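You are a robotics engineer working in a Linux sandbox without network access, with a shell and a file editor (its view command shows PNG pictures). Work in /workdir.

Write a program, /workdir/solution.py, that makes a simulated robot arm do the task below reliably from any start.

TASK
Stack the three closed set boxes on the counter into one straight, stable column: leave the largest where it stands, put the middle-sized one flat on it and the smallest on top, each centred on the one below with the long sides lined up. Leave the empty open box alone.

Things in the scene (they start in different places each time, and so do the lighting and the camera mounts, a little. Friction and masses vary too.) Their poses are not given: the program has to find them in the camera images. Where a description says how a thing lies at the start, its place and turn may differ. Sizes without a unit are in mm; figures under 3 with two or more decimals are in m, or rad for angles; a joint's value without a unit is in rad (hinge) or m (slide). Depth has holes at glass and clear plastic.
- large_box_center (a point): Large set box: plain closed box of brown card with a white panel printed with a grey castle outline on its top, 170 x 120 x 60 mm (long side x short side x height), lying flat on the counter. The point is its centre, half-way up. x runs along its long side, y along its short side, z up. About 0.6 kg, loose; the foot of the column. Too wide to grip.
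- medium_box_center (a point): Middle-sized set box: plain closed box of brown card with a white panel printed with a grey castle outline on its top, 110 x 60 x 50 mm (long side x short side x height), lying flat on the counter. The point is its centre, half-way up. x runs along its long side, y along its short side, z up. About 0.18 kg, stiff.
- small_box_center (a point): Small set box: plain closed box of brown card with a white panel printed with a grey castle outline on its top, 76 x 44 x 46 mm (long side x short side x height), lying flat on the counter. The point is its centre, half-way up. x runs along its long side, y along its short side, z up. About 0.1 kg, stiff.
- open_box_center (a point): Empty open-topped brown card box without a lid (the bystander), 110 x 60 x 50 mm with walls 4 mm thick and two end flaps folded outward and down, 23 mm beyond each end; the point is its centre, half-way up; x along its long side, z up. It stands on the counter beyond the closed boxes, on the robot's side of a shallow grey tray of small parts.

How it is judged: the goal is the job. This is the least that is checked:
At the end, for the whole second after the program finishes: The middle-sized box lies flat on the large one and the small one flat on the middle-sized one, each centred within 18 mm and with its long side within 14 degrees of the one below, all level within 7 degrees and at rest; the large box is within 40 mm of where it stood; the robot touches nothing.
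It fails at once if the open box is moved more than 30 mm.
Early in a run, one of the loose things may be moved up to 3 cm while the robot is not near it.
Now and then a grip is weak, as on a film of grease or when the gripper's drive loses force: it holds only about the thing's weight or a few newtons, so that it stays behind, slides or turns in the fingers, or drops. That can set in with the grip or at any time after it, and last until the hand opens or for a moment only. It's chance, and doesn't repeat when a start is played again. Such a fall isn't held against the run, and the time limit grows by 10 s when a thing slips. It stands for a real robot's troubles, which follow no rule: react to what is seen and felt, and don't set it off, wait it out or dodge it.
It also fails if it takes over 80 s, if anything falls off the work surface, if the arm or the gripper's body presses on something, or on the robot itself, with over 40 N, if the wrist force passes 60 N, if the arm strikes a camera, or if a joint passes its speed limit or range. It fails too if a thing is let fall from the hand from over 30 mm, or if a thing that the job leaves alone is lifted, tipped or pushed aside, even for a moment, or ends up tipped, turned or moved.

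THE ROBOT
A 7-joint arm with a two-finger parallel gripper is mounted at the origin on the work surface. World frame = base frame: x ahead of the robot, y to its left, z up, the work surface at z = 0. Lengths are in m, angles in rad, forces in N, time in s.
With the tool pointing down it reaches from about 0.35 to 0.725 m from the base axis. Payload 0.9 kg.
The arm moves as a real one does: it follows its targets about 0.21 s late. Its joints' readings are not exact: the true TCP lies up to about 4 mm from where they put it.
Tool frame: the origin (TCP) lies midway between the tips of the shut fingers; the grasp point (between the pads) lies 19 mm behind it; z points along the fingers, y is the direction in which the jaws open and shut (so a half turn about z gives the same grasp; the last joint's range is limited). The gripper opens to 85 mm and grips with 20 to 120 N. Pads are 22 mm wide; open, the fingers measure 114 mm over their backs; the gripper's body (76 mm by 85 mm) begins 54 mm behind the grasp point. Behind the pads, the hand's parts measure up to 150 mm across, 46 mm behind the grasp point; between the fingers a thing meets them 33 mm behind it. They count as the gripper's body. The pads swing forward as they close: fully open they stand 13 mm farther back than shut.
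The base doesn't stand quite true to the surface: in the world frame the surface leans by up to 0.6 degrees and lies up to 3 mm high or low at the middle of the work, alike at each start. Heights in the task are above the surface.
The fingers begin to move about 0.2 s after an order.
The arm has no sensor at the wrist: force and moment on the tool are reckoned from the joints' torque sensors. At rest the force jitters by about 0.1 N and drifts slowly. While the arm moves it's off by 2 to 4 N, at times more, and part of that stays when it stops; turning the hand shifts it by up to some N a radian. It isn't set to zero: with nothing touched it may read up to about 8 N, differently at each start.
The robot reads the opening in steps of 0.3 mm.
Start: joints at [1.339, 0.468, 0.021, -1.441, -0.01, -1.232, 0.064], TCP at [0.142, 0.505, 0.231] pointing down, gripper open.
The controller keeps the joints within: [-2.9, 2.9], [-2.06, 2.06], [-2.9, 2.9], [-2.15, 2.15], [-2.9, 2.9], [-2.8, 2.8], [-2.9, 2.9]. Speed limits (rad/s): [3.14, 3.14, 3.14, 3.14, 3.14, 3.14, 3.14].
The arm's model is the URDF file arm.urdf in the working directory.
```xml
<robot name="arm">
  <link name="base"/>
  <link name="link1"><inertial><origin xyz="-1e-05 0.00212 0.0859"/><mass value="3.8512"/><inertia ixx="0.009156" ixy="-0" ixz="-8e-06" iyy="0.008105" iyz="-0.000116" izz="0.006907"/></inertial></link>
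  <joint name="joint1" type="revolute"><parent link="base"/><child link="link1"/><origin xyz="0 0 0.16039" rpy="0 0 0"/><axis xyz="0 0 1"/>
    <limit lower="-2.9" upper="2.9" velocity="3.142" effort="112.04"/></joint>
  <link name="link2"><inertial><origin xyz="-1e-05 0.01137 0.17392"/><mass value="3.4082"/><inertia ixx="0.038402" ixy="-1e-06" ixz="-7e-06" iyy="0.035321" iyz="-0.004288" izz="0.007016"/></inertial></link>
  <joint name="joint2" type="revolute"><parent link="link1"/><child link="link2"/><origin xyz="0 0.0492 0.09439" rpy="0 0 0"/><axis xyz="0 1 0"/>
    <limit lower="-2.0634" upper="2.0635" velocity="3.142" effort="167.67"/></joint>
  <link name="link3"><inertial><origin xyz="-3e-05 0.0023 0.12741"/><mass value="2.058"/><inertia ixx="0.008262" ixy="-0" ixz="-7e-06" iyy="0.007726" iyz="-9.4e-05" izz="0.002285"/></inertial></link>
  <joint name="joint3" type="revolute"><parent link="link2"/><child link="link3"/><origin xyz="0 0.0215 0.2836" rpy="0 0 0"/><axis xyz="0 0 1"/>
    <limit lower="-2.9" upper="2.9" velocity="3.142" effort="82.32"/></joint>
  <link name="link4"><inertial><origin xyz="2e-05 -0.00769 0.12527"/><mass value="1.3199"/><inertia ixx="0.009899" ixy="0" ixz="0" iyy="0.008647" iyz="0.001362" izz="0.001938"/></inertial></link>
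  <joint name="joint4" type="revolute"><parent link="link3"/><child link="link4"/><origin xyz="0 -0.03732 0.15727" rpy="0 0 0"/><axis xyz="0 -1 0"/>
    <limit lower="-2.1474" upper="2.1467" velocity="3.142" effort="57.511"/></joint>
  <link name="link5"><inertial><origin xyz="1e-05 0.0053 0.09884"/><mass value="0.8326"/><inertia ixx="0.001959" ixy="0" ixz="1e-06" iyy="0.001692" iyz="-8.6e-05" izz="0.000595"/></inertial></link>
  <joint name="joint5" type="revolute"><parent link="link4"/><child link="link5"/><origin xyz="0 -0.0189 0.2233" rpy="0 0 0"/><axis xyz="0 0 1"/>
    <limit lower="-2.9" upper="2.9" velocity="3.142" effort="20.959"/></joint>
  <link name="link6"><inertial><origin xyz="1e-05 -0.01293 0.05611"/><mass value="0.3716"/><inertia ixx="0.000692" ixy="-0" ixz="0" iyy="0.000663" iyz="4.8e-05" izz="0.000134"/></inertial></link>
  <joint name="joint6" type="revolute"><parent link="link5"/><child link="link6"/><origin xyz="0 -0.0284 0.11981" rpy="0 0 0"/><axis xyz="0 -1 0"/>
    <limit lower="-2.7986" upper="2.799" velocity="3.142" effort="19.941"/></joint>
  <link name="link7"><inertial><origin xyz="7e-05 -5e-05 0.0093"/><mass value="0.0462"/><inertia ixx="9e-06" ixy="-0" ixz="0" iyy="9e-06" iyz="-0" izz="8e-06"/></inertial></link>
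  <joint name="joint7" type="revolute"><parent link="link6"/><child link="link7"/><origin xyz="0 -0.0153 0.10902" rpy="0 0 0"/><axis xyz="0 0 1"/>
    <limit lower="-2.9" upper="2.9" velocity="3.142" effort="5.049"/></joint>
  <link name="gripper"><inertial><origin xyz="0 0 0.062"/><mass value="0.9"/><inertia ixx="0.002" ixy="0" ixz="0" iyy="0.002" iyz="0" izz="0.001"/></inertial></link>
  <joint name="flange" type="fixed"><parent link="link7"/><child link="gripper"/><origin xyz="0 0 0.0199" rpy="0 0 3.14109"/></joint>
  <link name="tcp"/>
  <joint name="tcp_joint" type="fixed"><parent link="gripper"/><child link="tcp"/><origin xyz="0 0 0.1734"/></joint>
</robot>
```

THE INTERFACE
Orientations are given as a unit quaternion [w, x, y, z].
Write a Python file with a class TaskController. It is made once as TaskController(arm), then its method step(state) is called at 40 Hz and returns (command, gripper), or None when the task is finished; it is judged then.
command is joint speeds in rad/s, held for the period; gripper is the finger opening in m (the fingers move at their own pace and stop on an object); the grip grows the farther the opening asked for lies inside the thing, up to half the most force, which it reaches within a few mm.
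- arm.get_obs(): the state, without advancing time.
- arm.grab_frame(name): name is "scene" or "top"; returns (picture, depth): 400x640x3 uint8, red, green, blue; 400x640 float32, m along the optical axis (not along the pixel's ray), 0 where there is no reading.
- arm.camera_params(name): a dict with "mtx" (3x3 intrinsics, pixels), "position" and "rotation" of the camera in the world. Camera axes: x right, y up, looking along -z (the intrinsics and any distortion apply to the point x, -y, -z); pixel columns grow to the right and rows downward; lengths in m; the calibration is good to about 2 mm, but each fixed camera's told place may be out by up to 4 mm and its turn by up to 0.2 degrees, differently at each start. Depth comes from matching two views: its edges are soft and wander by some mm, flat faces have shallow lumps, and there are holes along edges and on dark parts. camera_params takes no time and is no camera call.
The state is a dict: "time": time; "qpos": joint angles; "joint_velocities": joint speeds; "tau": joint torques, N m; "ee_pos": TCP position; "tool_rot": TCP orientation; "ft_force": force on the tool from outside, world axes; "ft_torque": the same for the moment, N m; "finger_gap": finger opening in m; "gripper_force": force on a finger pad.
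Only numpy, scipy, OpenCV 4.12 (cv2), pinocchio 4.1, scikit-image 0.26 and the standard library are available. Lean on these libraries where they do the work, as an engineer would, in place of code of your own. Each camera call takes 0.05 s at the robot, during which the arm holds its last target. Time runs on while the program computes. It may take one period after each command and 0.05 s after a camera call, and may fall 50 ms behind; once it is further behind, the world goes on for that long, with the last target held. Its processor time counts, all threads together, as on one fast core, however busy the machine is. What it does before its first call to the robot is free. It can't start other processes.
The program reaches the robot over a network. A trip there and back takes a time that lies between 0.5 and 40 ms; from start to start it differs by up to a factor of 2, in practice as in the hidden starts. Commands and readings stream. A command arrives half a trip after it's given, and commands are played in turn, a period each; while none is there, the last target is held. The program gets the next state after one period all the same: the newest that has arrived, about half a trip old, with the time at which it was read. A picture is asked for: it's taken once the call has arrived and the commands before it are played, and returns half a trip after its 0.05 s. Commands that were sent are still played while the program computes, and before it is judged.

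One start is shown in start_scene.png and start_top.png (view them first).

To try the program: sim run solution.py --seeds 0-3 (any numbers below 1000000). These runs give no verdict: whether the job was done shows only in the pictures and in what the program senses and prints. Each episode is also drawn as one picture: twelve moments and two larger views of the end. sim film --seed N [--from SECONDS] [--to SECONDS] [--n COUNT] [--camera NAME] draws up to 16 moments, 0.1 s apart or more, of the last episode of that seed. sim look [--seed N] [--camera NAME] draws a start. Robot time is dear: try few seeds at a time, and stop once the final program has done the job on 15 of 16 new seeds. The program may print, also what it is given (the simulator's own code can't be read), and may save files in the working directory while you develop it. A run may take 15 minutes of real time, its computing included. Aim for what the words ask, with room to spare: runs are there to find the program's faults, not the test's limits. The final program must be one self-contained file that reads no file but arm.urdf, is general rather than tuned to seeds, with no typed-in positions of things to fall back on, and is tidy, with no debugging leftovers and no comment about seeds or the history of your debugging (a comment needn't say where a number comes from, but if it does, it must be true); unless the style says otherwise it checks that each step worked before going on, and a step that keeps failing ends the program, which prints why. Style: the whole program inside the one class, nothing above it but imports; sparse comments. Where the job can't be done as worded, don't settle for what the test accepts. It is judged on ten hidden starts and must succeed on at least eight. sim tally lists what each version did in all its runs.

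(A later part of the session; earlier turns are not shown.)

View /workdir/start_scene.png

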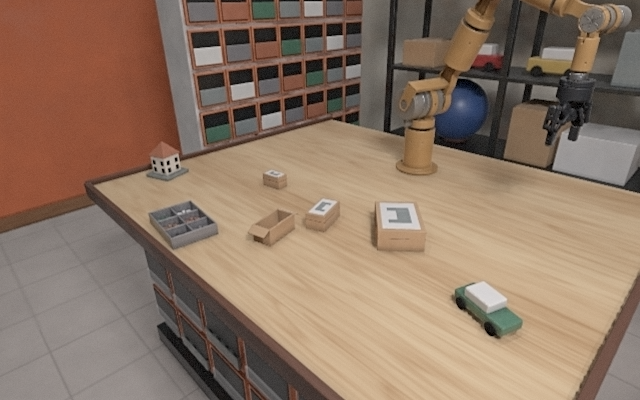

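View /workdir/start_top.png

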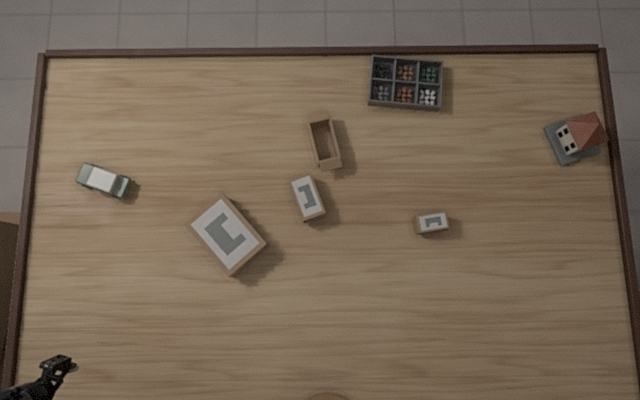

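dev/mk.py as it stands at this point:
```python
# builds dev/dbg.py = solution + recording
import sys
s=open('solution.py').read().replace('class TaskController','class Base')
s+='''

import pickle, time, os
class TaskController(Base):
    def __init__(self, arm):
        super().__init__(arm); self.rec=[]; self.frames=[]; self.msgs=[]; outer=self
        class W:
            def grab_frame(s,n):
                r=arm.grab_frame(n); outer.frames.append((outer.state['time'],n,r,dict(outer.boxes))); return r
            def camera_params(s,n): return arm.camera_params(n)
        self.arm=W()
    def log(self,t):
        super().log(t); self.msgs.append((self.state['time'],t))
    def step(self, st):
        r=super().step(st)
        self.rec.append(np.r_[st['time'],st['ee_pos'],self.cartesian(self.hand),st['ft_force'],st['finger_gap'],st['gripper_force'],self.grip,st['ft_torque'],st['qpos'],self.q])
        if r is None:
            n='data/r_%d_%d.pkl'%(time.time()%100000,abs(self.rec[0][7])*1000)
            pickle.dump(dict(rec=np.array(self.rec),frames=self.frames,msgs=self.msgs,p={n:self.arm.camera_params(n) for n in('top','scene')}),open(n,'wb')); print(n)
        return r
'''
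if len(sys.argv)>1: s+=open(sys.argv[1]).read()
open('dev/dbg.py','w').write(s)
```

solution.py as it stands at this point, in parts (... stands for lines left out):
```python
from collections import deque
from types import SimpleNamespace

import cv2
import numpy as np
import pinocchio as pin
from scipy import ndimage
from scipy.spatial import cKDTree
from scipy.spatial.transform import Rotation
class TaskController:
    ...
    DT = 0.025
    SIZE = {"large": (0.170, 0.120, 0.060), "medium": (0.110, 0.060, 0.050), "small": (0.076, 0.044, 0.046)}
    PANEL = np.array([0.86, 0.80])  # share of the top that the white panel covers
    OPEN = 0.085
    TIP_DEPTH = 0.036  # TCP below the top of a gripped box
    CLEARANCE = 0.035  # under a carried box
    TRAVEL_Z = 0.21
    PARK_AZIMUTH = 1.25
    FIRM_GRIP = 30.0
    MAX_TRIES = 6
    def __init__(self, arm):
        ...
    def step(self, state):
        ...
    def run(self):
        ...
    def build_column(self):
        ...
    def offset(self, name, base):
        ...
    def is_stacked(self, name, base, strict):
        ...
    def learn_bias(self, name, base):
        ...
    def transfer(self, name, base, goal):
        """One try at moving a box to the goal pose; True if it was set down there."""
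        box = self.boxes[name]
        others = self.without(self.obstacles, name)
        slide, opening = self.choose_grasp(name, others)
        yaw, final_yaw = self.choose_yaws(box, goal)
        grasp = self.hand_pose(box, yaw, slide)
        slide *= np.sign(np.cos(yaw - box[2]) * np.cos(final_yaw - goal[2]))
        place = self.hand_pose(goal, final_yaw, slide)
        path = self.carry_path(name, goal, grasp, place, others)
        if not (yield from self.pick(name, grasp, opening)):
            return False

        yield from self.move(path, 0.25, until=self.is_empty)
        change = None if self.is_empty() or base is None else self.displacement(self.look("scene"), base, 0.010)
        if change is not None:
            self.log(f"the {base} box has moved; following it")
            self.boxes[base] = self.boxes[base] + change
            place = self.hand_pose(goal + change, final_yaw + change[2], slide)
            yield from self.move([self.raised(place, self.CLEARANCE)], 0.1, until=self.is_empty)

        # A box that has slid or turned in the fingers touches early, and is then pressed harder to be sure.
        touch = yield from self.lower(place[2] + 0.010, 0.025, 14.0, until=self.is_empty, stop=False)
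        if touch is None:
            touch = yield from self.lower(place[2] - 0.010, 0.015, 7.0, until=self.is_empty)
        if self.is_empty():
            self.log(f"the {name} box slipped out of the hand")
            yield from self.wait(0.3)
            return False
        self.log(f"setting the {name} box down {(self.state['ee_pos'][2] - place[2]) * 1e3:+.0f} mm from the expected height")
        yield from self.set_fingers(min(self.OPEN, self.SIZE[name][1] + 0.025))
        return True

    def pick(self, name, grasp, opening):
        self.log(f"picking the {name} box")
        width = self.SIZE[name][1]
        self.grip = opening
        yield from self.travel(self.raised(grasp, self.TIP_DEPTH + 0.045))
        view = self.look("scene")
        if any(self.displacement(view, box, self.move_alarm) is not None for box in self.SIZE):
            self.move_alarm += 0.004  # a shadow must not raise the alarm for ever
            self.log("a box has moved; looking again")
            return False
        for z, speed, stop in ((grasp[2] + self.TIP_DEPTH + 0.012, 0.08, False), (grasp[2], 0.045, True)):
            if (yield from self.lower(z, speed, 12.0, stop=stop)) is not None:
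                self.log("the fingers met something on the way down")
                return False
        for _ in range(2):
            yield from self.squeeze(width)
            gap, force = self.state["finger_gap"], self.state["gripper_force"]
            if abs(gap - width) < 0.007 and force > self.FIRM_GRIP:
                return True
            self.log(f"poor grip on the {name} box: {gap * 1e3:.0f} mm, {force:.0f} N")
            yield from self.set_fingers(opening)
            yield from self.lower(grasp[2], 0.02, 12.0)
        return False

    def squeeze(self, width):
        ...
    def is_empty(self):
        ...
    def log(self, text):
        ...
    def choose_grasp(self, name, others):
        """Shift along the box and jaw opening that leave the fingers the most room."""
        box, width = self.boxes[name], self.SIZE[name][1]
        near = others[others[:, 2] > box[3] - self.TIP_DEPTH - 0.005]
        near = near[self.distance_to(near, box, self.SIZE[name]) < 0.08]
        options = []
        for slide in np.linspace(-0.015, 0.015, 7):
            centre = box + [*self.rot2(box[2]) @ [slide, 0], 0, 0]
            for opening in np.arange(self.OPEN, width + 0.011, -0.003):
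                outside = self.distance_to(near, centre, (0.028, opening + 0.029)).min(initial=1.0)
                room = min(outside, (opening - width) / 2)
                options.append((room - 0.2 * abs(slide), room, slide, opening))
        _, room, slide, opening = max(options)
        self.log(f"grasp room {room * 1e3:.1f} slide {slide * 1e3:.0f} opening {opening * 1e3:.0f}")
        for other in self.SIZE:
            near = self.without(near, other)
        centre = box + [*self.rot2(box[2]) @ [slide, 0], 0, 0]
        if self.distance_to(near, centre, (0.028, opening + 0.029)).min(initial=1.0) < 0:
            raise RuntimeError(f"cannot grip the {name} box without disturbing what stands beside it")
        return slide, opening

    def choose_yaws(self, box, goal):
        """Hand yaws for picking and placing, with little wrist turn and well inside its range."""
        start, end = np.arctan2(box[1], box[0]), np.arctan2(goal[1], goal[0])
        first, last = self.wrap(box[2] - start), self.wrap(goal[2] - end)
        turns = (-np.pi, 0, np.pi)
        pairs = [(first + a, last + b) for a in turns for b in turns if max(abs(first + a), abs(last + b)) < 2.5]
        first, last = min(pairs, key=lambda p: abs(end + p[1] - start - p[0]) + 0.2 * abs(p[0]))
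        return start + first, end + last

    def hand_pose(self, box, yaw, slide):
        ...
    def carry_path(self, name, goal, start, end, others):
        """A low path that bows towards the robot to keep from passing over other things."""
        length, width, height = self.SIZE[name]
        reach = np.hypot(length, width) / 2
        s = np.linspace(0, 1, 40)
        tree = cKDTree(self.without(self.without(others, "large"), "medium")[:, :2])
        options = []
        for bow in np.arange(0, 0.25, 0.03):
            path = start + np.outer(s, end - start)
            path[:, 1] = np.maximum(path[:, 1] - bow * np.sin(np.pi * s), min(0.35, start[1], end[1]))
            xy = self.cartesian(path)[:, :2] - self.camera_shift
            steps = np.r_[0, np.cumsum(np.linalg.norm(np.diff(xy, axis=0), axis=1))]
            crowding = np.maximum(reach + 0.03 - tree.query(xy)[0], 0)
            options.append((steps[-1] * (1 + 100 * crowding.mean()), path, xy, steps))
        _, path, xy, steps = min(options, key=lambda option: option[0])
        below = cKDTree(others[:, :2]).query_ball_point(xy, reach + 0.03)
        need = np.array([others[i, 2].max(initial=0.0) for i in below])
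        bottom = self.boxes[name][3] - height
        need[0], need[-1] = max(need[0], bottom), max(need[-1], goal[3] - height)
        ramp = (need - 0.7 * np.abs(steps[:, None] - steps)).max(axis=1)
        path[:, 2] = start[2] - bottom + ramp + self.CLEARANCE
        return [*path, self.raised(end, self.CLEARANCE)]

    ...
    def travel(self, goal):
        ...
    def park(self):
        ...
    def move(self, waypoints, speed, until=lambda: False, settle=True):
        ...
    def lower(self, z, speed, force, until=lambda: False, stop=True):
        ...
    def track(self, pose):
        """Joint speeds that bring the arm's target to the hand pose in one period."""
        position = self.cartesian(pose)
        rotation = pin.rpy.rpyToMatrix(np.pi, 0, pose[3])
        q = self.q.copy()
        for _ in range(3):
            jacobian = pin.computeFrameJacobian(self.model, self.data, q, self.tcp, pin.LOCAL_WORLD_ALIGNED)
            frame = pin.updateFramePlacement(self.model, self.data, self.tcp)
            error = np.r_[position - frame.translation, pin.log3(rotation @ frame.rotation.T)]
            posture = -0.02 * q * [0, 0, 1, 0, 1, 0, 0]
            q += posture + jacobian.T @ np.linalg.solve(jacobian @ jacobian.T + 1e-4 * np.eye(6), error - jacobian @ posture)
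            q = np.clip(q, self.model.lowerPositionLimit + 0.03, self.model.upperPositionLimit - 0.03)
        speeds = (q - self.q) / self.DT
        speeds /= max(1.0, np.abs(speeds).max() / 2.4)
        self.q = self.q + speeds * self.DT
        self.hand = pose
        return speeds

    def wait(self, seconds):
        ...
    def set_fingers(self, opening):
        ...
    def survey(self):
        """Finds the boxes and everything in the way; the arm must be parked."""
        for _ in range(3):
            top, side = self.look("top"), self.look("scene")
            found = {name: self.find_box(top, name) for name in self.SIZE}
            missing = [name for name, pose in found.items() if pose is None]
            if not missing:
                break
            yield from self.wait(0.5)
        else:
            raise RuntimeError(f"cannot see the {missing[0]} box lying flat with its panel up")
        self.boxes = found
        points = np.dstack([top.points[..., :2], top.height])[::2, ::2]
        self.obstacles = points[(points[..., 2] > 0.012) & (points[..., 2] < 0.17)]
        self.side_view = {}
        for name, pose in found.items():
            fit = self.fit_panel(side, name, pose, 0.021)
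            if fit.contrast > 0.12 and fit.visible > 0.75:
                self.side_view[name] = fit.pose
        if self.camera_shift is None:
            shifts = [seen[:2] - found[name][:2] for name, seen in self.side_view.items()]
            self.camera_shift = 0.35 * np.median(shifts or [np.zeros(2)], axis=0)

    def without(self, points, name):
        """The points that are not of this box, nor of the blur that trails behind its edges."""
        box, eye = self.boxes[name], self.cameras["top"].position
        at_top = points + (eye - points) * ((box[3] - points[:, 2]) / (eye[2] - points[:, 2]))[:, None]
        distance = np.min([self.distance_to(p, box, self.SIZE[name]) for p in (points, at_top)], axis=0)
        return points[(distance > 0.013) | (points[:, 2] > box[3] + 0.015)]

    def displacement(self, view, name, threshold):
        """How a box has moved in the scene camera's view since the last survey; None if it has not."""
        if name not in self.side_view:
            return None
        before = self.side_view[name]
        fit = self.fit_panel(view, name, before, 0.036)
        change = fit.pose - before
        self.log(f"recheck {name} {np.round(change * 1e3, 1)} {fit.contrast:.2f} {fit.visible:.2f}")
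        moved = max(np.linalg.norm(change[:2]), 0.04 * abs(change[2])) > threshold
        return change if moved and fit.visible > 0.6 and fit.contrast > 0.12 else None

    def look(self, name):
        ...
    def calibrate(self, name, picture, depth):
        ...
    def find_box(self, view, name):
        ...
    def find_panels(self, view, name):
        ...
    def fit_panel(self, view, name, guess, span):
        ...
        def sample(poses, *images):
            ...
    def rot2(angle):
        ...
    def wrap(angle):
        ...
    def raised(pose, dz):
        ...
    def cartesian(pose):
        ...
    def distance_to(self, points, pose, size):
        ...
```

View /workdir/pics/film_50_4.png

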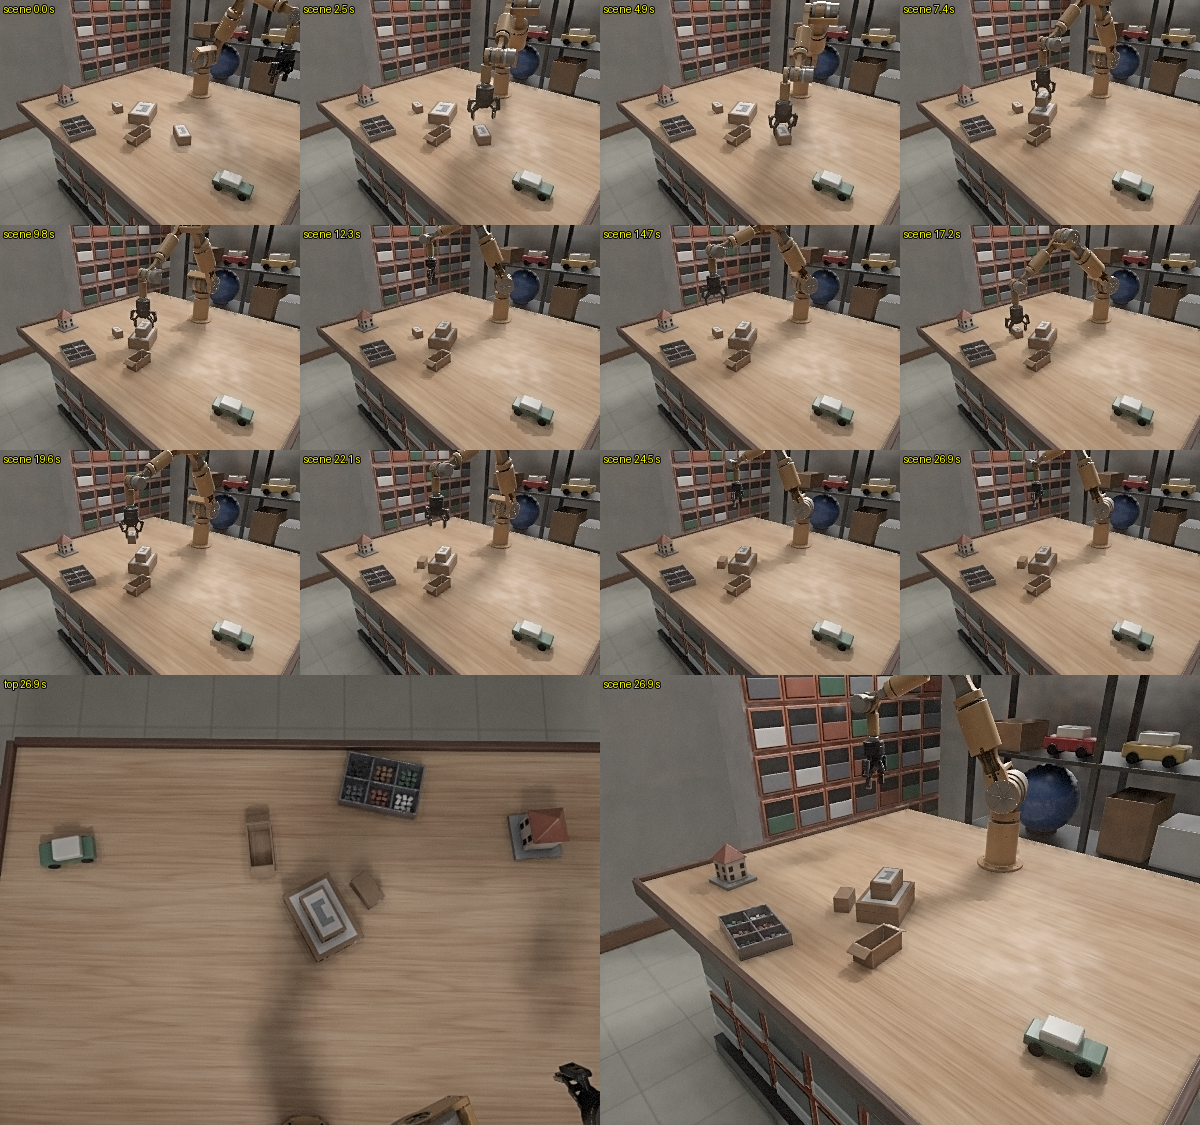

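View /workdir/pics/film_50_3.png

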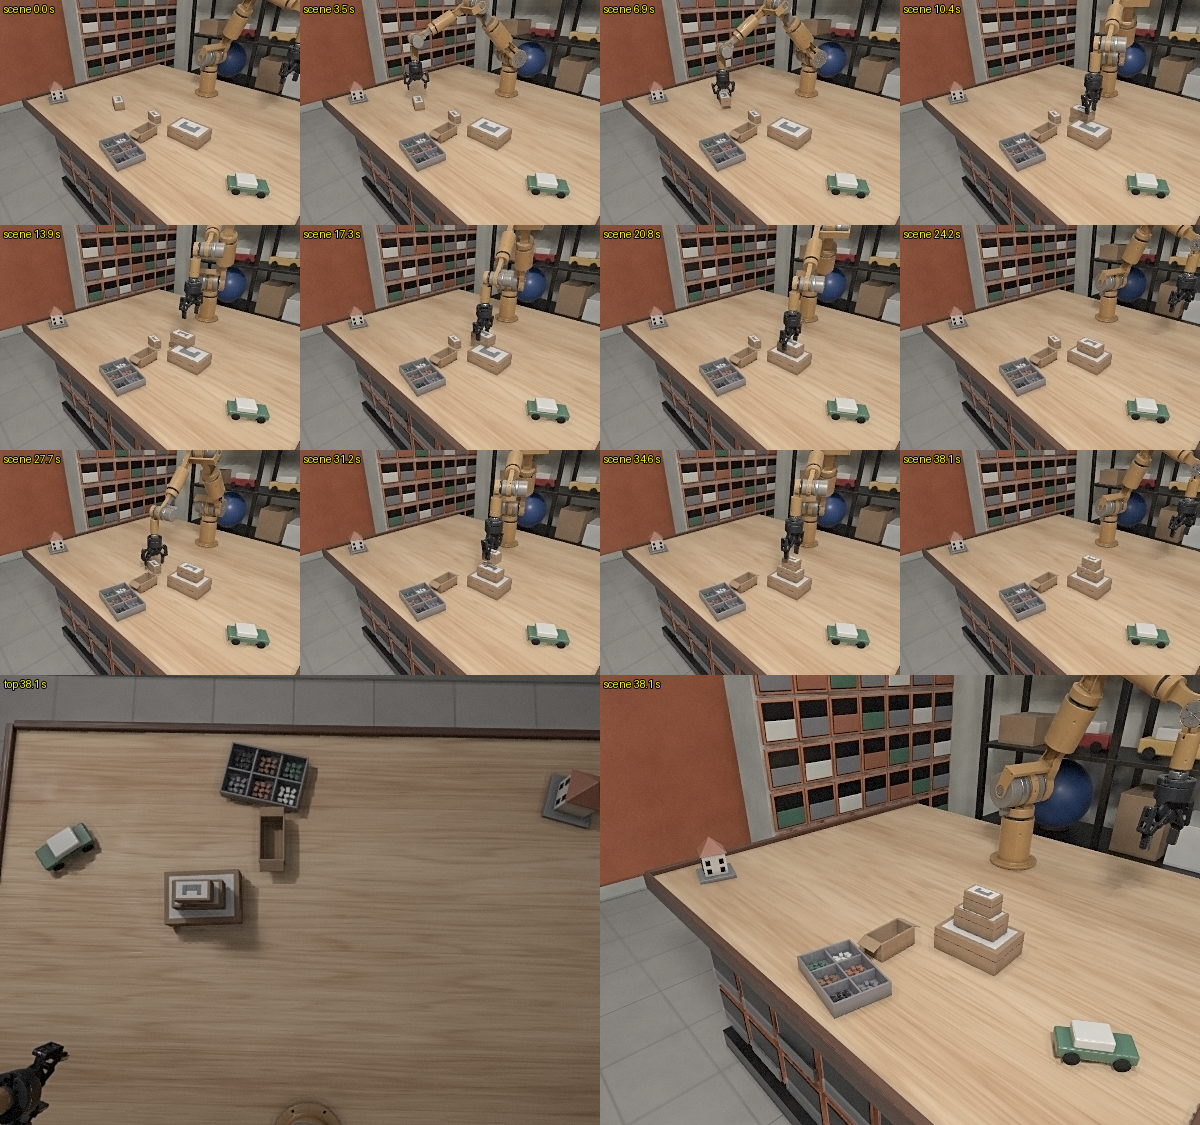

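```bash
cd /workdir; python3 - <<'E'
import re
s=open('solution.py').read()
def rep(a,b):
    global s
    assert a in s,a
    s=s.replace(a,b)
def between(a,b,new):
    global s
    i=s.index(a);j=s.index(b,i);s=s[:i]+new+s[j:]
s=re.sub(r' *self.log\(f"(recheck|grasp room).*\n','',s)
between("        yield from self.move(path, 0.25","    def pick(",'''        yield from self.move(path[:1], 0.12, until=self.is_empty)
        if self.state["gripper_force"] < self.FIRM_GRIP and not self.is_empty():
            self.log(f"the grip on the {name} box has gone weak; putting it back")
            yield from self.set_down(name, grasp[2])
            return False
        yield from self.move(path[1:], 0.25, until=self.is_empty)
        change = self.displacement(self.look("scene"), base, 0.010)
        if change is not None:
            self.log(f"the {base} box has moved; following it")
            self.boxes[base] = self.boxes[base] + change
            place = self.hand_pose(goal + change, final_yaw + change[2], slide)
            yield from self.move([self.raised(place, self.CLEARANCE)], 0.1, until=self.is_empty)
        return (yield from self.set_down(name, place[2]))

    def set_down(self, name, z):
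        # A box that has slid or turned in the fingers touches early; it takes more force to trust that.
        if not (yield from self.lower(z + 0.010, 0.025, 14.0, until=self.is_empty, settle=False)):
            yield from self.lower(z - 0.010, 0.015, 7.0, until=self.is_empty)
        if self.is_empty():
            self.log(f"the {name} box slipped out of the hand")
            return False
        excess = self.state["ee_pos"][2] - z
        self.log(f"releasing the {name} box {excess * 1e3:+.0f} mm from the expected height")
        yield from self.set_fingers(min(self.OPEN, self.SIZE[name][1] + 0.025))
        return True

''')
between("        for z, speed, stop in","        for _ in range(2)",'''        for z, speed, settle in ((grasp[2] + self.TIP_DEPTH + 0.012, 0.08, False), (grasp[2], 0.045, True)):
            if (yield from self.lower(z, speed, 12.0, settle=settle)):
                self.log("the fingers met something on the way down")
                return False
''')
between("    def lower","    def track",'''    def lower(self, z, speed, force, until=lambda: False, settle=True):
        """Straight down to z; True if a contact stopped it."""
        rest = np.percentile(self.forces, 30)
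        tail = 0.3 if settle else self.DT
        while tail > 0 and not until():
            if min(self.forces[-1], self.forces[-2]) - rest > force:
                yield self.track(self.raised(self.hand, self.state["ee_pos"][2] - self.hand[2]))
                yield from self.wait(0.1)
                return True
            drop = np.clip(self.hand[2] - z, 0, speed * self.DT)
            if drop < speed * self.DT:
                tail -= self.DT
            yield self.track(self.raised(self.hand, -drop))
        return False

''')
between("        options = []\n        for slide","    def choose_yaws",'''
        def gap_to(points, slide, opening):
            centre = box + [*self.rot2(box[2]) @ [slide, 0], 0, 0]
            return self.distance_to(points, centre, (0.028, opening + 0.029)).min(initial=1.0)

        def merit(option):
            slide, opening = option
            return min(gap_to(near, slide, opening), (opening - width) / 2, 0.016) - 0.2 * abs(slide)

        best = max(product(np.linspace(-0.015, 0.015, 7), np.arange(self.OPEN, width + 0.011, -0.003)), key=merit)
        if gap_to(self.without(near, *self.SIZE), *best) < 0:
            raise RuntimeError(f"cannot grip the {name} box without disturbing what stands beside it")
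        return best

''')
between("    def without","    def displacement",'''    def without(self, points, *names):
        """The points that are not of these boxes, nor of the blur that trails behind their edges."""
        eye = self.cameras["top"].position
        for name in names:
            box = self.boxes[name]
            at_top = points + (eye - points) * ((box[3] - points[:, 2]) / (eye[2] - points[:, 2]))[:, None]
            distance = np.min([self.distance_to(p, box, self.SIZE[name]) for p in (points, at_top)], axis=0)
            points = points[(distance > 0.013) | (points[:, 2] > box[3] + 0.015)]
        return points

''')
rep('self.without(self.without(others, "large"), "medium")','self.without(others, "large", "medium")')
rep("from types import","from itertools import product\nfrom types import")
rep('''            q += posture + jacobian.T @ np.linalg.solve(jacobian @ jacobian.T + 1e-4 * np.eye(6), error - jacobian @ posture)
''','''            damped = jacobian @ jacobian.T + 1e-4 * np.eye(6)
            q += posture + jacobian.T @ np.linalg.solve(damped, error - jacobian @ posture)
''')
rep('''            self.camera_shift = 0.35''','''            # The two cameras err independently, so the hand aims between them.
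            self.camera_shift = 0.35''')
rep('''        tree = cKDTree(self.without(others, "large", "medium")[:, :2])''','''        tree = cKDTree(self.without(others, "large", *["medium"] * (name == "small"))[:, :2])''') if False else None
open('solution.py','w').write(s)
E
cat solution.py; awk 'length>120' solution.py
cat > dev/clr.txt <<'E'
    forced=False
    def is_stacked(self,n,b,strict):
        r=super().is_stacked(n,b,strict)
        if n=='medium' and self.boxes['small'][3]>.12 and not self.forced:
            self.forced=True;self.log('FORCE redo');return False
        return r
E
python3 dev/mk.py dev/clr.txt; sim run dev/dbg.py --seeds 124
```

```text
from collections import deque
from itertools import product
from types import SimpleNamespace

import cv2
import numpy as np
import pinocchio as pin
from scipy import ndimage
from scipy.spatial import cKDTree
from scipy.spatial.transform import Rotation


class TaskController:
    """Stacks the set boxes: look, move one box, look again, until the column is straight.

    A box pose is (x, y, yaw, height of its top above the counter), as the top camera sees it.
    A hand pose is (azimuth, radius, z, yaw) of the TCP, with the fingers pointing down.
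    """

    DT = 0.025
    SIZE = {"large": (0.170, 0.120, 0.060), "medium": (0.110, 0.060, 0.050), "small": (0.076, 0.044, 0.046)}
    PANEL = np.array([0.86, 0.80])  # share of the top that the white panel covers
    OPEN = 0.085
    TIP_DEPTH = 0.036  # TCP below the top of a gripped box
    CLEARANCE = 0.035  # under a carried box
    TRAVEL_Z = 0.21
    PARK_AZIMUTH = 1.25
    FIRM_GRIP = 30.0
    MAX_TRIES = 6

    def __init__(self, arm):
        self.model = pin.buildModelFromUrdf("arm.urdf")
        self.data = self.model.createData()
        self.tcp = self.model.getFrameId("tcp")
        self.arm = arm
        self.cameras = {}
        self.boxes = {}
        self.side_view = {}
        self.obstacles = None
        self.camera_shift = None
        self.place_bias = np.zeros(2)
        self.move_alarm = 0.005
        self.forces = deque(maxlen=16)
        self.grip = self.OPEN
        self.job = self.run()

    def step(self, state):
        self.state = state
        self.forces.append(state["ft_force"][2])
        try:
            return next(self.job), self.grip
        except StopIteration:
            return None

    # Task

    def run(self):
        self.q = np.array(self.state["qpos"])
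        x, y, z = self.state["ee_pos"]
        axis = Rotation.from_quat(self.state["tool_rot"], scalar_first=True).apply([1, 0, 0])
        self.hand = np.array([np.arctan2(y, x), np.hypot(x, y), z, np.arctan2(axis[1], axis[0])])
        try:
            yield from self.build_column()
            self.log("done: the column stands straight")
        except RuntimeError as error:
            self.log(f"stopped: {error}")
        yield from self.wait(0.2)

    def build_column(self):
        tries = {"medium": 0, "small": 0}
        placings = {"medium": 0, "small": 0}
        accepted = set()
        yield from self.survey()
        small_start = self.boxes["small"]
        while True:
            for name, base in (("medium", "large"), ("small", "medium")):
                strict = name not in accepted and placings[name] <= 1 and self.state["time"] < 52
                if not self.is_stacked(name, base, strict):
                    break
                accepted.add(name)
            else:
                return
            tries[name] += 1
            if tries[name] > self.MAX_TRIES:
                raise RuntimeError(f"the {name} box is still not in place after {self.MAX_TRIES} tries")
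            if name == "medium" and self.boxes["small"][3] > self.SIZE["small"][2] + 0.02:
                self.log("clearing the small box off the column")
                name, base = "small", None
            goal = self.boxes[base] + [0, 0, 0, self.SIZE[name][2]] if base else small_start
            placed = yield from self.transfer(name, base, goal)
            yield from self.park()
            yield from self.survey()
            if placed and base:
                placings[name] += 1
                self.learn_bias(name, base)

    def offset(self, name, base):
        """Shift along and across the base box, turn, and gap above it."""
        upper, lower = self.boxes[name], self.boxes[base]
        along, across = (upper[:2] - lower[:2]) @ self.rot2(lower[2])
        return along, across, self.wrap(upper[2] - lower[2]), upper[3] - self.SIZE[name][2] - lower[3]

    def is_stacked(self, name, base, strict):
        along, across, turn, gap = self.offset(name, base)
        shift = np.hypot(along, across)
        if abs(gap) > 0.008:
            return False
        self.log(f"{name} on {base}: {shift * 1e3:.1f} mm off centre, turned {np.degrees(turn):.1f} deg")
        max_shift, max_turn = (0.008, 4) if strict else (0.012, 7)
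        return shift < max_shift and abs(np.degrees(turn)) < max_turn

    def learn_bias(self, name, base):
        """The jaws centre a box, so what it is off across them is the camera-to-hand error there."""
        _, across, _, gap = self.offset(name, base)
        if abs(gap) < 0.008 and abs(across) < 0.014:
            self.place_bias -= self.rot2(self.boxes[base][2]) @ [0, across]

    def transfer(self, name, base, goal):
        """One try at moving a box to the goal pose; True if it was set down there."""
        box = self.boxes[name]
        others = self.without(self.obstacles, name)
        slide, opening = self.choose_grasp(name, others)
        yaw, final_yaw = self.choose_yaws(box, goal)
        grasp = self.hand_pose(box, yaw, slide)
        slide *= np.sign(np.cos(yaw - box[2]) * np.cos(final_yaw - goal[2]))
        place = self.hand_pose(goal, final_yaw, slide)
        path = self.carry_path(name, goal, grasp, place, others)
        if not (yield from self.pick(name, grasp, opening)):
            return False

        yield from self.move(path[:1], 0.12, until=self.is_empty)
        if self.state["gripper_force"] < self.FIRM_GRIP and not self.is_empty():
            self.log(f"the grip on the {name} box has gone weak; putting it back")
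            yield from self.set_down(name, grasp[2])
            return False
        yield from self.move(path[1:], 0.25, until=self.is_empty)
        change = self.displacement(self.look("scene"), base, 0.010)
        if change is not None:
            self.log(f"the {base} box has moved; following it")
            self.boxes[base] = self.boxes[base] + change
            place = self.hand_pose(goal + change, final_yaw + change[2], slide)
            yield from self.move([self.raised(place, self.CLEARANCE)], 0.1, until=self.is_empty)
        return (yield from self.set_down(name, place[2]))

    def set_down(self, name, z):
        # A box that has slid or turned in the fingers touches early; it takes more force to trust that.
        if not (yield from self.lower(z + 0.010, 0.025, 14.0, until=self.is_empty, settle=False)):
            yield from self.lower(z - 0.010, 0.015, 7.0, until=self.is_empty)
        if self.is_empty():
            self.log(f"the {name} box slipped out of the hand")
            return False
        excess = self.state["ee_pos"][2] - z
        self.log(f"releasing the {name} box {excess * 1e3:+.0f} mm from the expected height")
        yield from self.set_fingers(min(self.OPEN, self.SIZE[name][1] + 0.025))
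        return True

    def pick(self, name, grasp, opening):
        self.log(f"picking the {name} box")
        width = self.SIZE[name][1]
        self.grip = opening
        yield from self.travel(self.raised(grasp, self.TIP_DEPTH + 0.045))
        view = self.look("scene")
        if any(self.displacement(view, box, self.move_alarm) is not None for box in self.SIZE):
            self.move_alarm += 0.004  # a shadow must not raise the alarm for ever
            self.log("a box has moved; looking again")
            return False
        for z, speed, settle in ((grasp[2] + self.TIP_DEPTH + 0.012, 0.08, False), (grasp[2], 0.045, True)):
            if (yield from self.lower(z, speed, 12.0, settle=settle)):
                self.log("the fingers met something on the way down")
                return False
        for _ in range(2):
            yield from self.squeeze(width)
            gap, force = self.state["finger_gap"], self.state["gripper_force"]
            if abs(gap - width) < 0.007 and force > self.FIRM_GRIP:
                return True
            self.log(f"poor grip on the {name} box: {gap * 1e3:.0f} mm, {force:.0f} N")
            yield from self.set_fingers(opening)
            yield from self.lower(grasp[2], 0.02, 12.0)
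        return False

    def squeeze(self, width):
        """The hand rises a little as the pads swing forward, or they would press the box down."""
        while self.grip > width - 0.004:
            near = self.grip < width + 0.007
            self.grip -= (0.04 if near else 0.12) * self.DT
            yield self.track(self.raised(self.hand, near * 0.012 * self.DT))
        yield from self.set_fingers(width - 0.016)

    def is_empty(self):
        return self.state["finger_gap"] < self.grip + 0.004

    def log(self, text):
        print(f"{self.state['time']:5.1f} s  {text}")

    # Planning

    def choose_grasp(self, name, others):
        """Shift along the box and jaw opening that leave the fingers the most room."""
        box, width = self.boxes[name], self.SIZE[name][1]
        near = others[others[:, 2] > box[3] - self.TIP_DEPTH - 0.005]
        near = near[self.distance_to(near, box, self.SIZE[name]) < 0.08]

        def gap_to(points, slide, opening):
            centre = box + [*self.rot2(box[2]) @ [slide, 0], 0, 0]
            return self.distance_to(points, centre, (0.028, opening + 0.029)).min(initial=1.0)

        def merit(option):
            slide, opening = option
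            return min(gap_to(near, slide, opening), (opening - width) / 2, 0.016) - 0.2 * abs(slide)

        best = max(product(np.linspace(-0.015, 0.015, 7), np.arange(self.OPEN, width + 0.011, -0.003)), key=merit)
        if gap_to(self.without(near, *self.SIZE), *best) < 0:
            raise RuntimeError(f"cannot grip the {name} box without disturbing what stands beside it")
        return best

    def choose_yaws(self, box, goal):
        """Hand yaws for picking and placing, with little wrist turn and well inside its range."""
        start, end = np.arctan2(box[1], box[0]), np.arctan2(goal[1], goal[0])
        first, last = self.wrap(box[2] - start), self.wrap(goal[2] - end)
        turns = (-np.pi, 0, np.pi)
        pairs = [(first + a, last + b) for a in turns for b in turns if max(abs(first + a), abs(last + b)) < 2.5]
        first, last = min(pairs, key=lambda p: abs(end + p[1] - start - p[0]) + 0.2 * abs(p[0]))
        return start + first, end + last

    def hand_pose(self, box, yaw, slide):
        xy = box[:2] + self.camera_shift + self.rot2(box[2]) @ [slide, 0]
        if np.linalg.norm(box[:2] - self.boxes["large"][:2]) < 0.08:
            xy = xy + self.place_bias
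        counter = np.average([c.plane @ [*xy, 1] for c in self.cameras.values()])
        return np.array([np.arctan2(xy[1], xy[0]), np.hypot(*xy), counter + box[3] - self.TIP_DEPTH, yaw])

    def carry_path(self, name, goal, start, end, others):
        """A low path that bows towards the robot to keep from passing over other things."""
        length, width, height = self.SIZE[name]
        reach = np.hypot(length, width) / 2
        s = np.linspace(0, 1, 40)
        tree = cKDTree(self.without(others, "large", "medium")[:, :2])
        options = []
        for bow in np.arange(0, 0.25, 0.03):
            path = start + np.outer(s, end - start)
            path[:, 1] = np.maximum(path[:, 1] - bow * np.sin(np.pi * s), min(0.35, start[1], end[1]))
            xy = self.cartesian(path)[:, :2] - self.camera_shift
            steps = np.r_[0, np.cumsum(np.linalg.norm(np.diff(xy, axis=0), axis=1))]
            crowding = np.maximum(reach + 0.03 - tree.query(xy)[0], 0)
            options.append((steps[-1] * (1 + 100 * crowding.mean()), path, xy, steps))
        _, path, xy, steps = min(options, key=lambda option: option[0])
        below = cKDTree(others[:, :2]).query_ball_point(xy, reach + 0.03)
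        need = np.array([others[i, 2].max(initial=0.0) for i in below])
        bottom = self.boxes[name][3] - height
        need[0], need[-1] = max(need[0], bottom), max(need[-1], goal[3] - height)
        ramp = (need - 0.7 * np.abs(steps[:, None] - steps)).max(axis=1)
        path[:, 2] = start[2] - bottom + ramp + self.CLEARANCE
        return [*path, self.raised(end, self.CLEARANCE)]

    # Motion

    def travel(self, goal):
        """Up, round at a height that clears everything, and down to the goal."""
        high = [np.array([p[0], min(p[1], 0.68), max(self.TRAVEL_Z, p[2]), p[3]]) for p in (self.hand, goal)]
        yield from self.move([*high, goal], 0.5)

    def park(self):
        yield from self.move([self.raised(self.hand, 0.055)], 0.15, settle=False)
        azimuth = np.copysign(self.PARK_AZIMUTH, self.boxes["small"][1] + self.boxes["large"][1])
        self.grip = self.OPEN
        yield from self.travel(np.array([azimuth, 0.5, self.TRAVEL_Z, azimuth]))

    def move(self, waypoints, speed, until=lambda: False, settle=True):
        points = np.array([self.hand, *waypoints])
        delta = np.diff(points, axis=0)
        length = np.linalg.norm(delta[:, :3] * np.c_[points[1:, 1], np.ones((len(delta), 2))], axis=1)
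        turn = np.maximum(np.abs(delta[:, 3]), np.abs(delta[:, 3] - delta[:, 0]))
        times = np.r_[0, np.cumsum(np.maximum(length / speed, turn / (4 * speed)) + 1e-6)]
        window = np.hanning(18)
        ticks = np.arange(-len(window), times[-1] / self.DT + len(window) + 1) * self.DT
        poses = [np.convolve(np.interp(ticks, times, p), window / window.sum(), "valid") for p in points.T]
        for pose in np.transpose(poses):
            if until():
                break
            yield self.track(pose)
        if settle:
            yield from self.wait(0.3)

    def lower(self, z, speed, force, until=lambda: False, settle=True):
        """Straight down to z; True if a contact stopped it."""
        rest = np.percentile(self.forces, 30)
        tail = 0.3 if settle else self.DT
        while tail > 0 and not until():
            if min(self.forces[-1], self.forces[-2]) - rest > force:
                yield self.track(self.raised(self.hand, self.state["ee_pos"][2] - self.hand[2]))
                yield from self.wait(0.1)
                return True
            drop = np.clip(self.hand[2] - z, 0, speed * self.DT)
            if drop < speed * self.DT:
                tail -= self.DT
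            yield self.track(self.raised(self.hand, -drop))
        return False

    def track(self, pose):
        """Joint speeds that bring the arm's target to the hand pose in one period."""
        position = self.cartesian(pose)
        rotation = pin.rpy.rpyToMatrix(np.pi, 0, pose[3])
        q = self.q.copy()
        for _ in range(3):
            jacobian = pin.computeFrameJacobian(self.model, self.data, q, self.tcp, pin.LOCAL_WORLD_ALIGNED)
            frame = pin.updateFramePlacement(self.model, self.data, self.tcp)
            error = np.r_[position - frame.translation, pin.log3(rotation @ frame.rotation.T)]
            posture = -0.02 * q * [0, 0, 1, 0, 1, 0, 0]
            damped = jacobian @ jacobian.T + 1e-4 * np.eye(6)
            q += posture + jacobian.T @ np.linalg.solve(damped, error - jacobian @ posture)
            q = np.clip(q, self.model.lowerPositionLimit + 0.03, self.model.upperPositionLimit - 0.03)
        speeds = (q - self.q) / self.DT
        speeds /= max(1.0, np.abs(speeds).max() / 2.4)
        self.q = self.q + speeds * self.DT
        self.hand = pose
        return speeds

    def wait(self, seconds):
        for _ in range(round(seconds / self.DT)):
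            yield self.track(self.hand)

    def set_fingers(self, opening):
        self.grip = opening
        yield from self.wait(0.35)
        for _ in range(12):
            gap = self.state["finger_gap"]
            yield from self.wait(0.125)
            if abs(self.state["finger_gap"] - gap) < 0.0005:
                return

    # Vision

    def survey(self):
        """Finds the boxes and everything in the way; the arm must be parked."""
        for _ in range(3):
            top, side = self.look("top"), self.look("scene")
            found = {name: self.find_box(top, name) for name in self.SIZE}
            missing = [name for name, pose in found.items() if pose is None]
            if not missing:
                break
            yield from self.wait(0.5)
        else:
            raise RuntimeError(f"cannot see the {missing[0]} box lying flat with its panel up")
        self.boxes = found
        points = np.dstack([top.points[..., :2], top.height])[::2, ::2]
        self.obstacles = points[(points[..., 2] > 0.012) & (points[..., 2] < 0.17)]
        self.side_view = {}
        for name, pose in found.items():
            fit = self.fit_panel(side, name, pose, 0.021)
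            if fit.contrast > 0.12 and fit.visible > 0.75:
                self.side_view[name] = fit.pose
        if self.camera_shift is None:
            shifts = [seen[:2] - found[name][:2] for name, seen in self.side_view.items()]
            # The two cameras err independently, so the hand aims between them.
            self.camera_shift = 0.35 * np.median(shifts or [np.zeros(2)], axis=0)

    def without(self, points, *names):
        """The points that are not of these boxes, nor of the blur that trails behind their edges."""
        eye = self.cameras["top"].position
        for name in names:
            box = self.boxes[name]
            at_top = points + (eye - points) * ((box[3] - points[:, 2]) / (eye[2] - points[:, 2]))[:, None]
            distance = np.min([self.distance_to(p, box, self.SIZE[name]) for p in (points, at_top)], axis=0)
            points = points[(distance > 0.013) | (points[:, 2] > box[3] + 0.015)]
        return points

    def displacement(self, view, name, threshold):
        """How a box has moved in the scene camera's view since the last survey; None if it has not."""
        if name not in self.side_view:
            return None
        before = self.side_view[name]
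        fit = self.fit_panel(view, name, before, 0.036)
        change = fit.pose - before
        moved = max(np.linalg.norm(change[:2]), 0.04 * abs(change[2])) > threshold
        return change if moved and fit.visible > 0.6 and fit.contrast > 0.12 else None

    def look(self, name):
        picture, depth = self.arm.grab_frame(name)
        depth = cv2.medianBlur(depth, 3)
        if name not in self.cameras:
            self.cameras[name] = self.calibrate(name, picture, depth)
        camera = self.cameras[name]
        points = camera.position + camera.rays * depth[..., None]
        height = np.where(depth > 0, points[..., 2] - points[..., :2] @ camera.plane[:2] - camera.plane[2], -1)
        ceiling = cv2.dilate(height, np.ones((3, 3)))
        red, blue = picture[..., 0].astype(np.float32), picture[..., 2].astype(np.float32)
        white = blue - camera.tint * red  # about zero on wood and card, in light or shade
        return SimpleNamespace(camera=camera, points=points, height=height, ceiling=ceiling, red=red, white=white)

    def calibrate(self, name, picture, depth):
        """Pixel rays, and the counter's plane and colour as this camera sees them."""
        params = self.arm.camera_params(name)
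        axes = Rotation.from_quat(params["rotation"], scalar_first=True).as_matrix() * [1, -1, -1]
        to_pixel = params["mtx"] @ axes.T
        v, u = np.indices(depth.shape)
        rays = (np.dstack([u, v, np.ones_like(u)]) @ np.linalg.inv(to_pixel).T).astype(np.float32)
        position = np.float32(params["position"])
        points = (position + rays * depth[..., None])[::3, ::3].reshape(-1, 3)
        colours = picture[::3, ::3].reshape(-1, 3)
        basis = np.c_[points[:, :2], np.ones(len(points))]
        work_area = (points[:, 0] > 0.2) & (np.hypot(points[:, 0], points[:, 1]) < 0.8)
        plane = np.zeros(3)
        for band in (0.02, 0.008, 0.006):
            counter = work_area & (np.abs(basis @ plane - points[:, 2]) < band)
            if counter.sum() < 500:
                raise RuntimeError(f"the {name} camera does not see the counter")
            plane = np.linalg.lstsq(basis[counter], points[counter, 2], rcond=None)[0]
        tint = float(np.median(colours[counter, 2] / (colours[counter, 0] + 1.0)))
        return SimpleNamespace(position=position, rays=rays, to_pixel=to_pixel, plane=np.float32(plane), tint=tint)

    def find_box(self, view, name):
        """The best fit to a free panel or else, for a box that is partly covered, to where it last was."""
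        fits = [self.fit_panel(view, name, guess, 0.009) for guess in self.find_panels(view, name)]
        fits = [fit for fit in fits if fit.weakest_side > 0.2]
        if fits:
            return max(fits, key=lambda fit: fit.contrast).pose
        if name not in self.boxes:
            return None
        last = self.boxes[name]
        covered = any(self.distance_to(view.points[view.height > last[3] + 0.03], last, self.SIZE[name]) < 0)
        fit = self.fit_panel(view, name, last, 0.006)
        if not covered or fit.contrast < 0.15 or fit.visible < 0.2:
            return None
        # A partly covered panel fits less exactly than it did when it was free.
        change = fit.pose - last
        return last if np.linalg.norm(change[:2]) < 0.005 and abs(change[2]) < 0.07 else fit.pose

    def find_panels(self, view, name):
        """Rough poses of the flat, raised, white patches that have the size of this box's panel."""
        smooth = cv2.blur(view.height, (3, 3))
        even = cv2.morphologyEx(smooth, cv2.MORPH_GRADIENT, np.ones((3, 3))) < 0.012
        labels, _ = ndimage.label(even & (view.white > 0.15 * view.red) & (smooth > 0.03) & (smooth < 0.17))
        panel = self.PANEL * self.SIZE[name][:2]
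        for index, window in enumerate(ndimage.find_objects(labels), 1):
            patch = labels[window] == index
            if patch.sum() < 80:
                continue
            xy = np.ascontiguousarray(view.points[window][patch, :2])
            centre, sides, angle = cv2.minAreaRect(xy)
            yaw = np.radians(angle) + np.pi / 2 * (sides[0] < sides[1])
            sides = np.array([max(sides), min(sides)])
            basis, heights = np.c_[(xy - centre) @ self.rot2(yaw), np.ones(len(xy))], view.height[window][patch]
            plane = np.linalg.lstsq(basis, heights, rcond=None)[0]
            flat = np.std(heights - basis @ plane) < 0.0032
            if flat and np.abs(sides * np.hypot(1, plane[:2]) - panel).max() < 0.016:
                yield np.array([*centre, yaw, np.median(heights)])

    def fit_panel(self, view, name, guess, span):
        """Fits the panel's outline to the edges between white and card, leaving out what is covered."""
        half = self.PANEL * self.SIZE[name][:2] / 2
        t, one = np.linspace(-0.85, 0.85, 10), np.ones(10)
        outline = np.c_[np.r_[t, t, one, -one], np.r_[one, -one, t, t]]
        normal = np.trunc(outline)
        marks = np.array([outline * half - 0.0025 * normal, outline * half + 0.0025 * normal])
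        camera = view.camera

        def sample(poses, *images):
            xy = poses[:, None, None, :2] + np.einsum("ijn,smj->nsmi", self.rot2(poses[:, 2]), marks, optimize=True)
            z = xy @ camera.plane[:2] + camera.plane[2] + guess[3]
            pixel = (np.concatenate([xy, z[..., None]], axis=-1) - camera.position).reshape(-1, 3) @ camera.to_pixel.T
            grid = np.float32(pixel[:, :2] / pixel[:, 2:]).reshape(len(poses), -1, 2)
            return [cv2.remap(image, grid, None, cv2.INTER_LINEAR).reshape(len(poses), 2, -1) for image in images]

        pose = guess
        step = np.array([0.003, 0.003, 0.07, 0])
        for reach in (round(span / 0.003), 3, 2, 2):
            poses = pose + step * np.mgrid[-reach:reach + 1, -reach:reach + 1, -2:3, :1].reshape(4, -1).T
            white, height = sample(poses, view.white, view.ceiling)
            clear = height.max(axis=1) < guess[3] + 0.02
            edges = (clear * (white[:, 0] - white[:, 1])).sum(axis=1)
            best = np.argmax(edges)
            pose, step = poses[best], step / 2.5
        clear = clear[best]
        full = (1 - camera.tint) * np.maximum(sample(pose[None], view.red)[0][0, 0], 1)
        contrast = clear * (white[best, 0] - white[best, 1]) / full
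        return SimpleNamespace(
            pose=pose,
            visible=clear.mean(),
            contrast=contrast.sum() / max(clear.sum(), 1),
            weakest_side=contrast.reshape(4, -1).mean(axis=1).min(),
        )

    # Geometry

    @staticmethod
    def rot2(angle):
        return np.array([[np.cos(angle), -np.sin(angle)], [np.sin(angle), np.cos(angle)]])

    @staticmethod
    def wrap(angle):
        return (angle + np.pi / 2) % np.pi - np.pi / 2

    @staticmethod
    def raised(pose, dz):
        return pose + [0, 0, dz, 0]

    @staticmethod
    def cartesian(pose):
        azimuth, radius, z = pose.T[:3]
        return np.array([radius * np.cos(azimuth), radius * np.sin(azimuth), z]).T

    def distance_to(self, points, pose, size):
        """Horizontal distance from points to a rectangle, negative inside it."""
        beyond = np.abs((points[:, :2] - pose[:2]) @ self.rot2(pose[2])) - np.array(size[:2]) / 2
        return np.linalg.norm(np.maximum(beyond, 0), axis=1) + np.minimum(beyond.max(axis=1), 0)
seed 124: ran (65.29 s, 0.09 s of it while the program computed)
  peaks (forces smoothed over 0.04 s; joint_speed as a share of its limit): {'wrist_N': 13.43, 'joint_speed': 0.35}
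  printed:
      0.0 s  picking the medium box
     10.6 s  releasing the medium box +0 mm from the expected height
     13.8 s  medium on large: 1.6 mm off centre, turned -0.0 deg
     13.8 s  picking the small box
     27.5 s  releasing the small box +1 mm from the expected height
     30.6 s  medium on large: 1.6 mm off centre, turned -0.0 deg
     30.6 s  FORCE redo
     30.6 s  clearing the small box off the column
     30.6 s  picking the small box
     42.4 s  releasing the small box +4 mm from the expected height
     46.8 s  medium on large: 1.6 mm off centre, turned 0.4 deg
     46.8 s  picking the small box
     60.5 s  releasing the small box -1 mm from the expected height
     63.7 s  medium on large: 1.6 mm off centre, turned 0.4 deg
     63.7 s  small on medium: 0.2 mm off centre, turned 0.0 deg
     63.7 s  done: the column stands straight
    data/r_15313_1199.pkl
seed 124 drawn, picture: /workdir/pics/film_51_124.png
1 run
```

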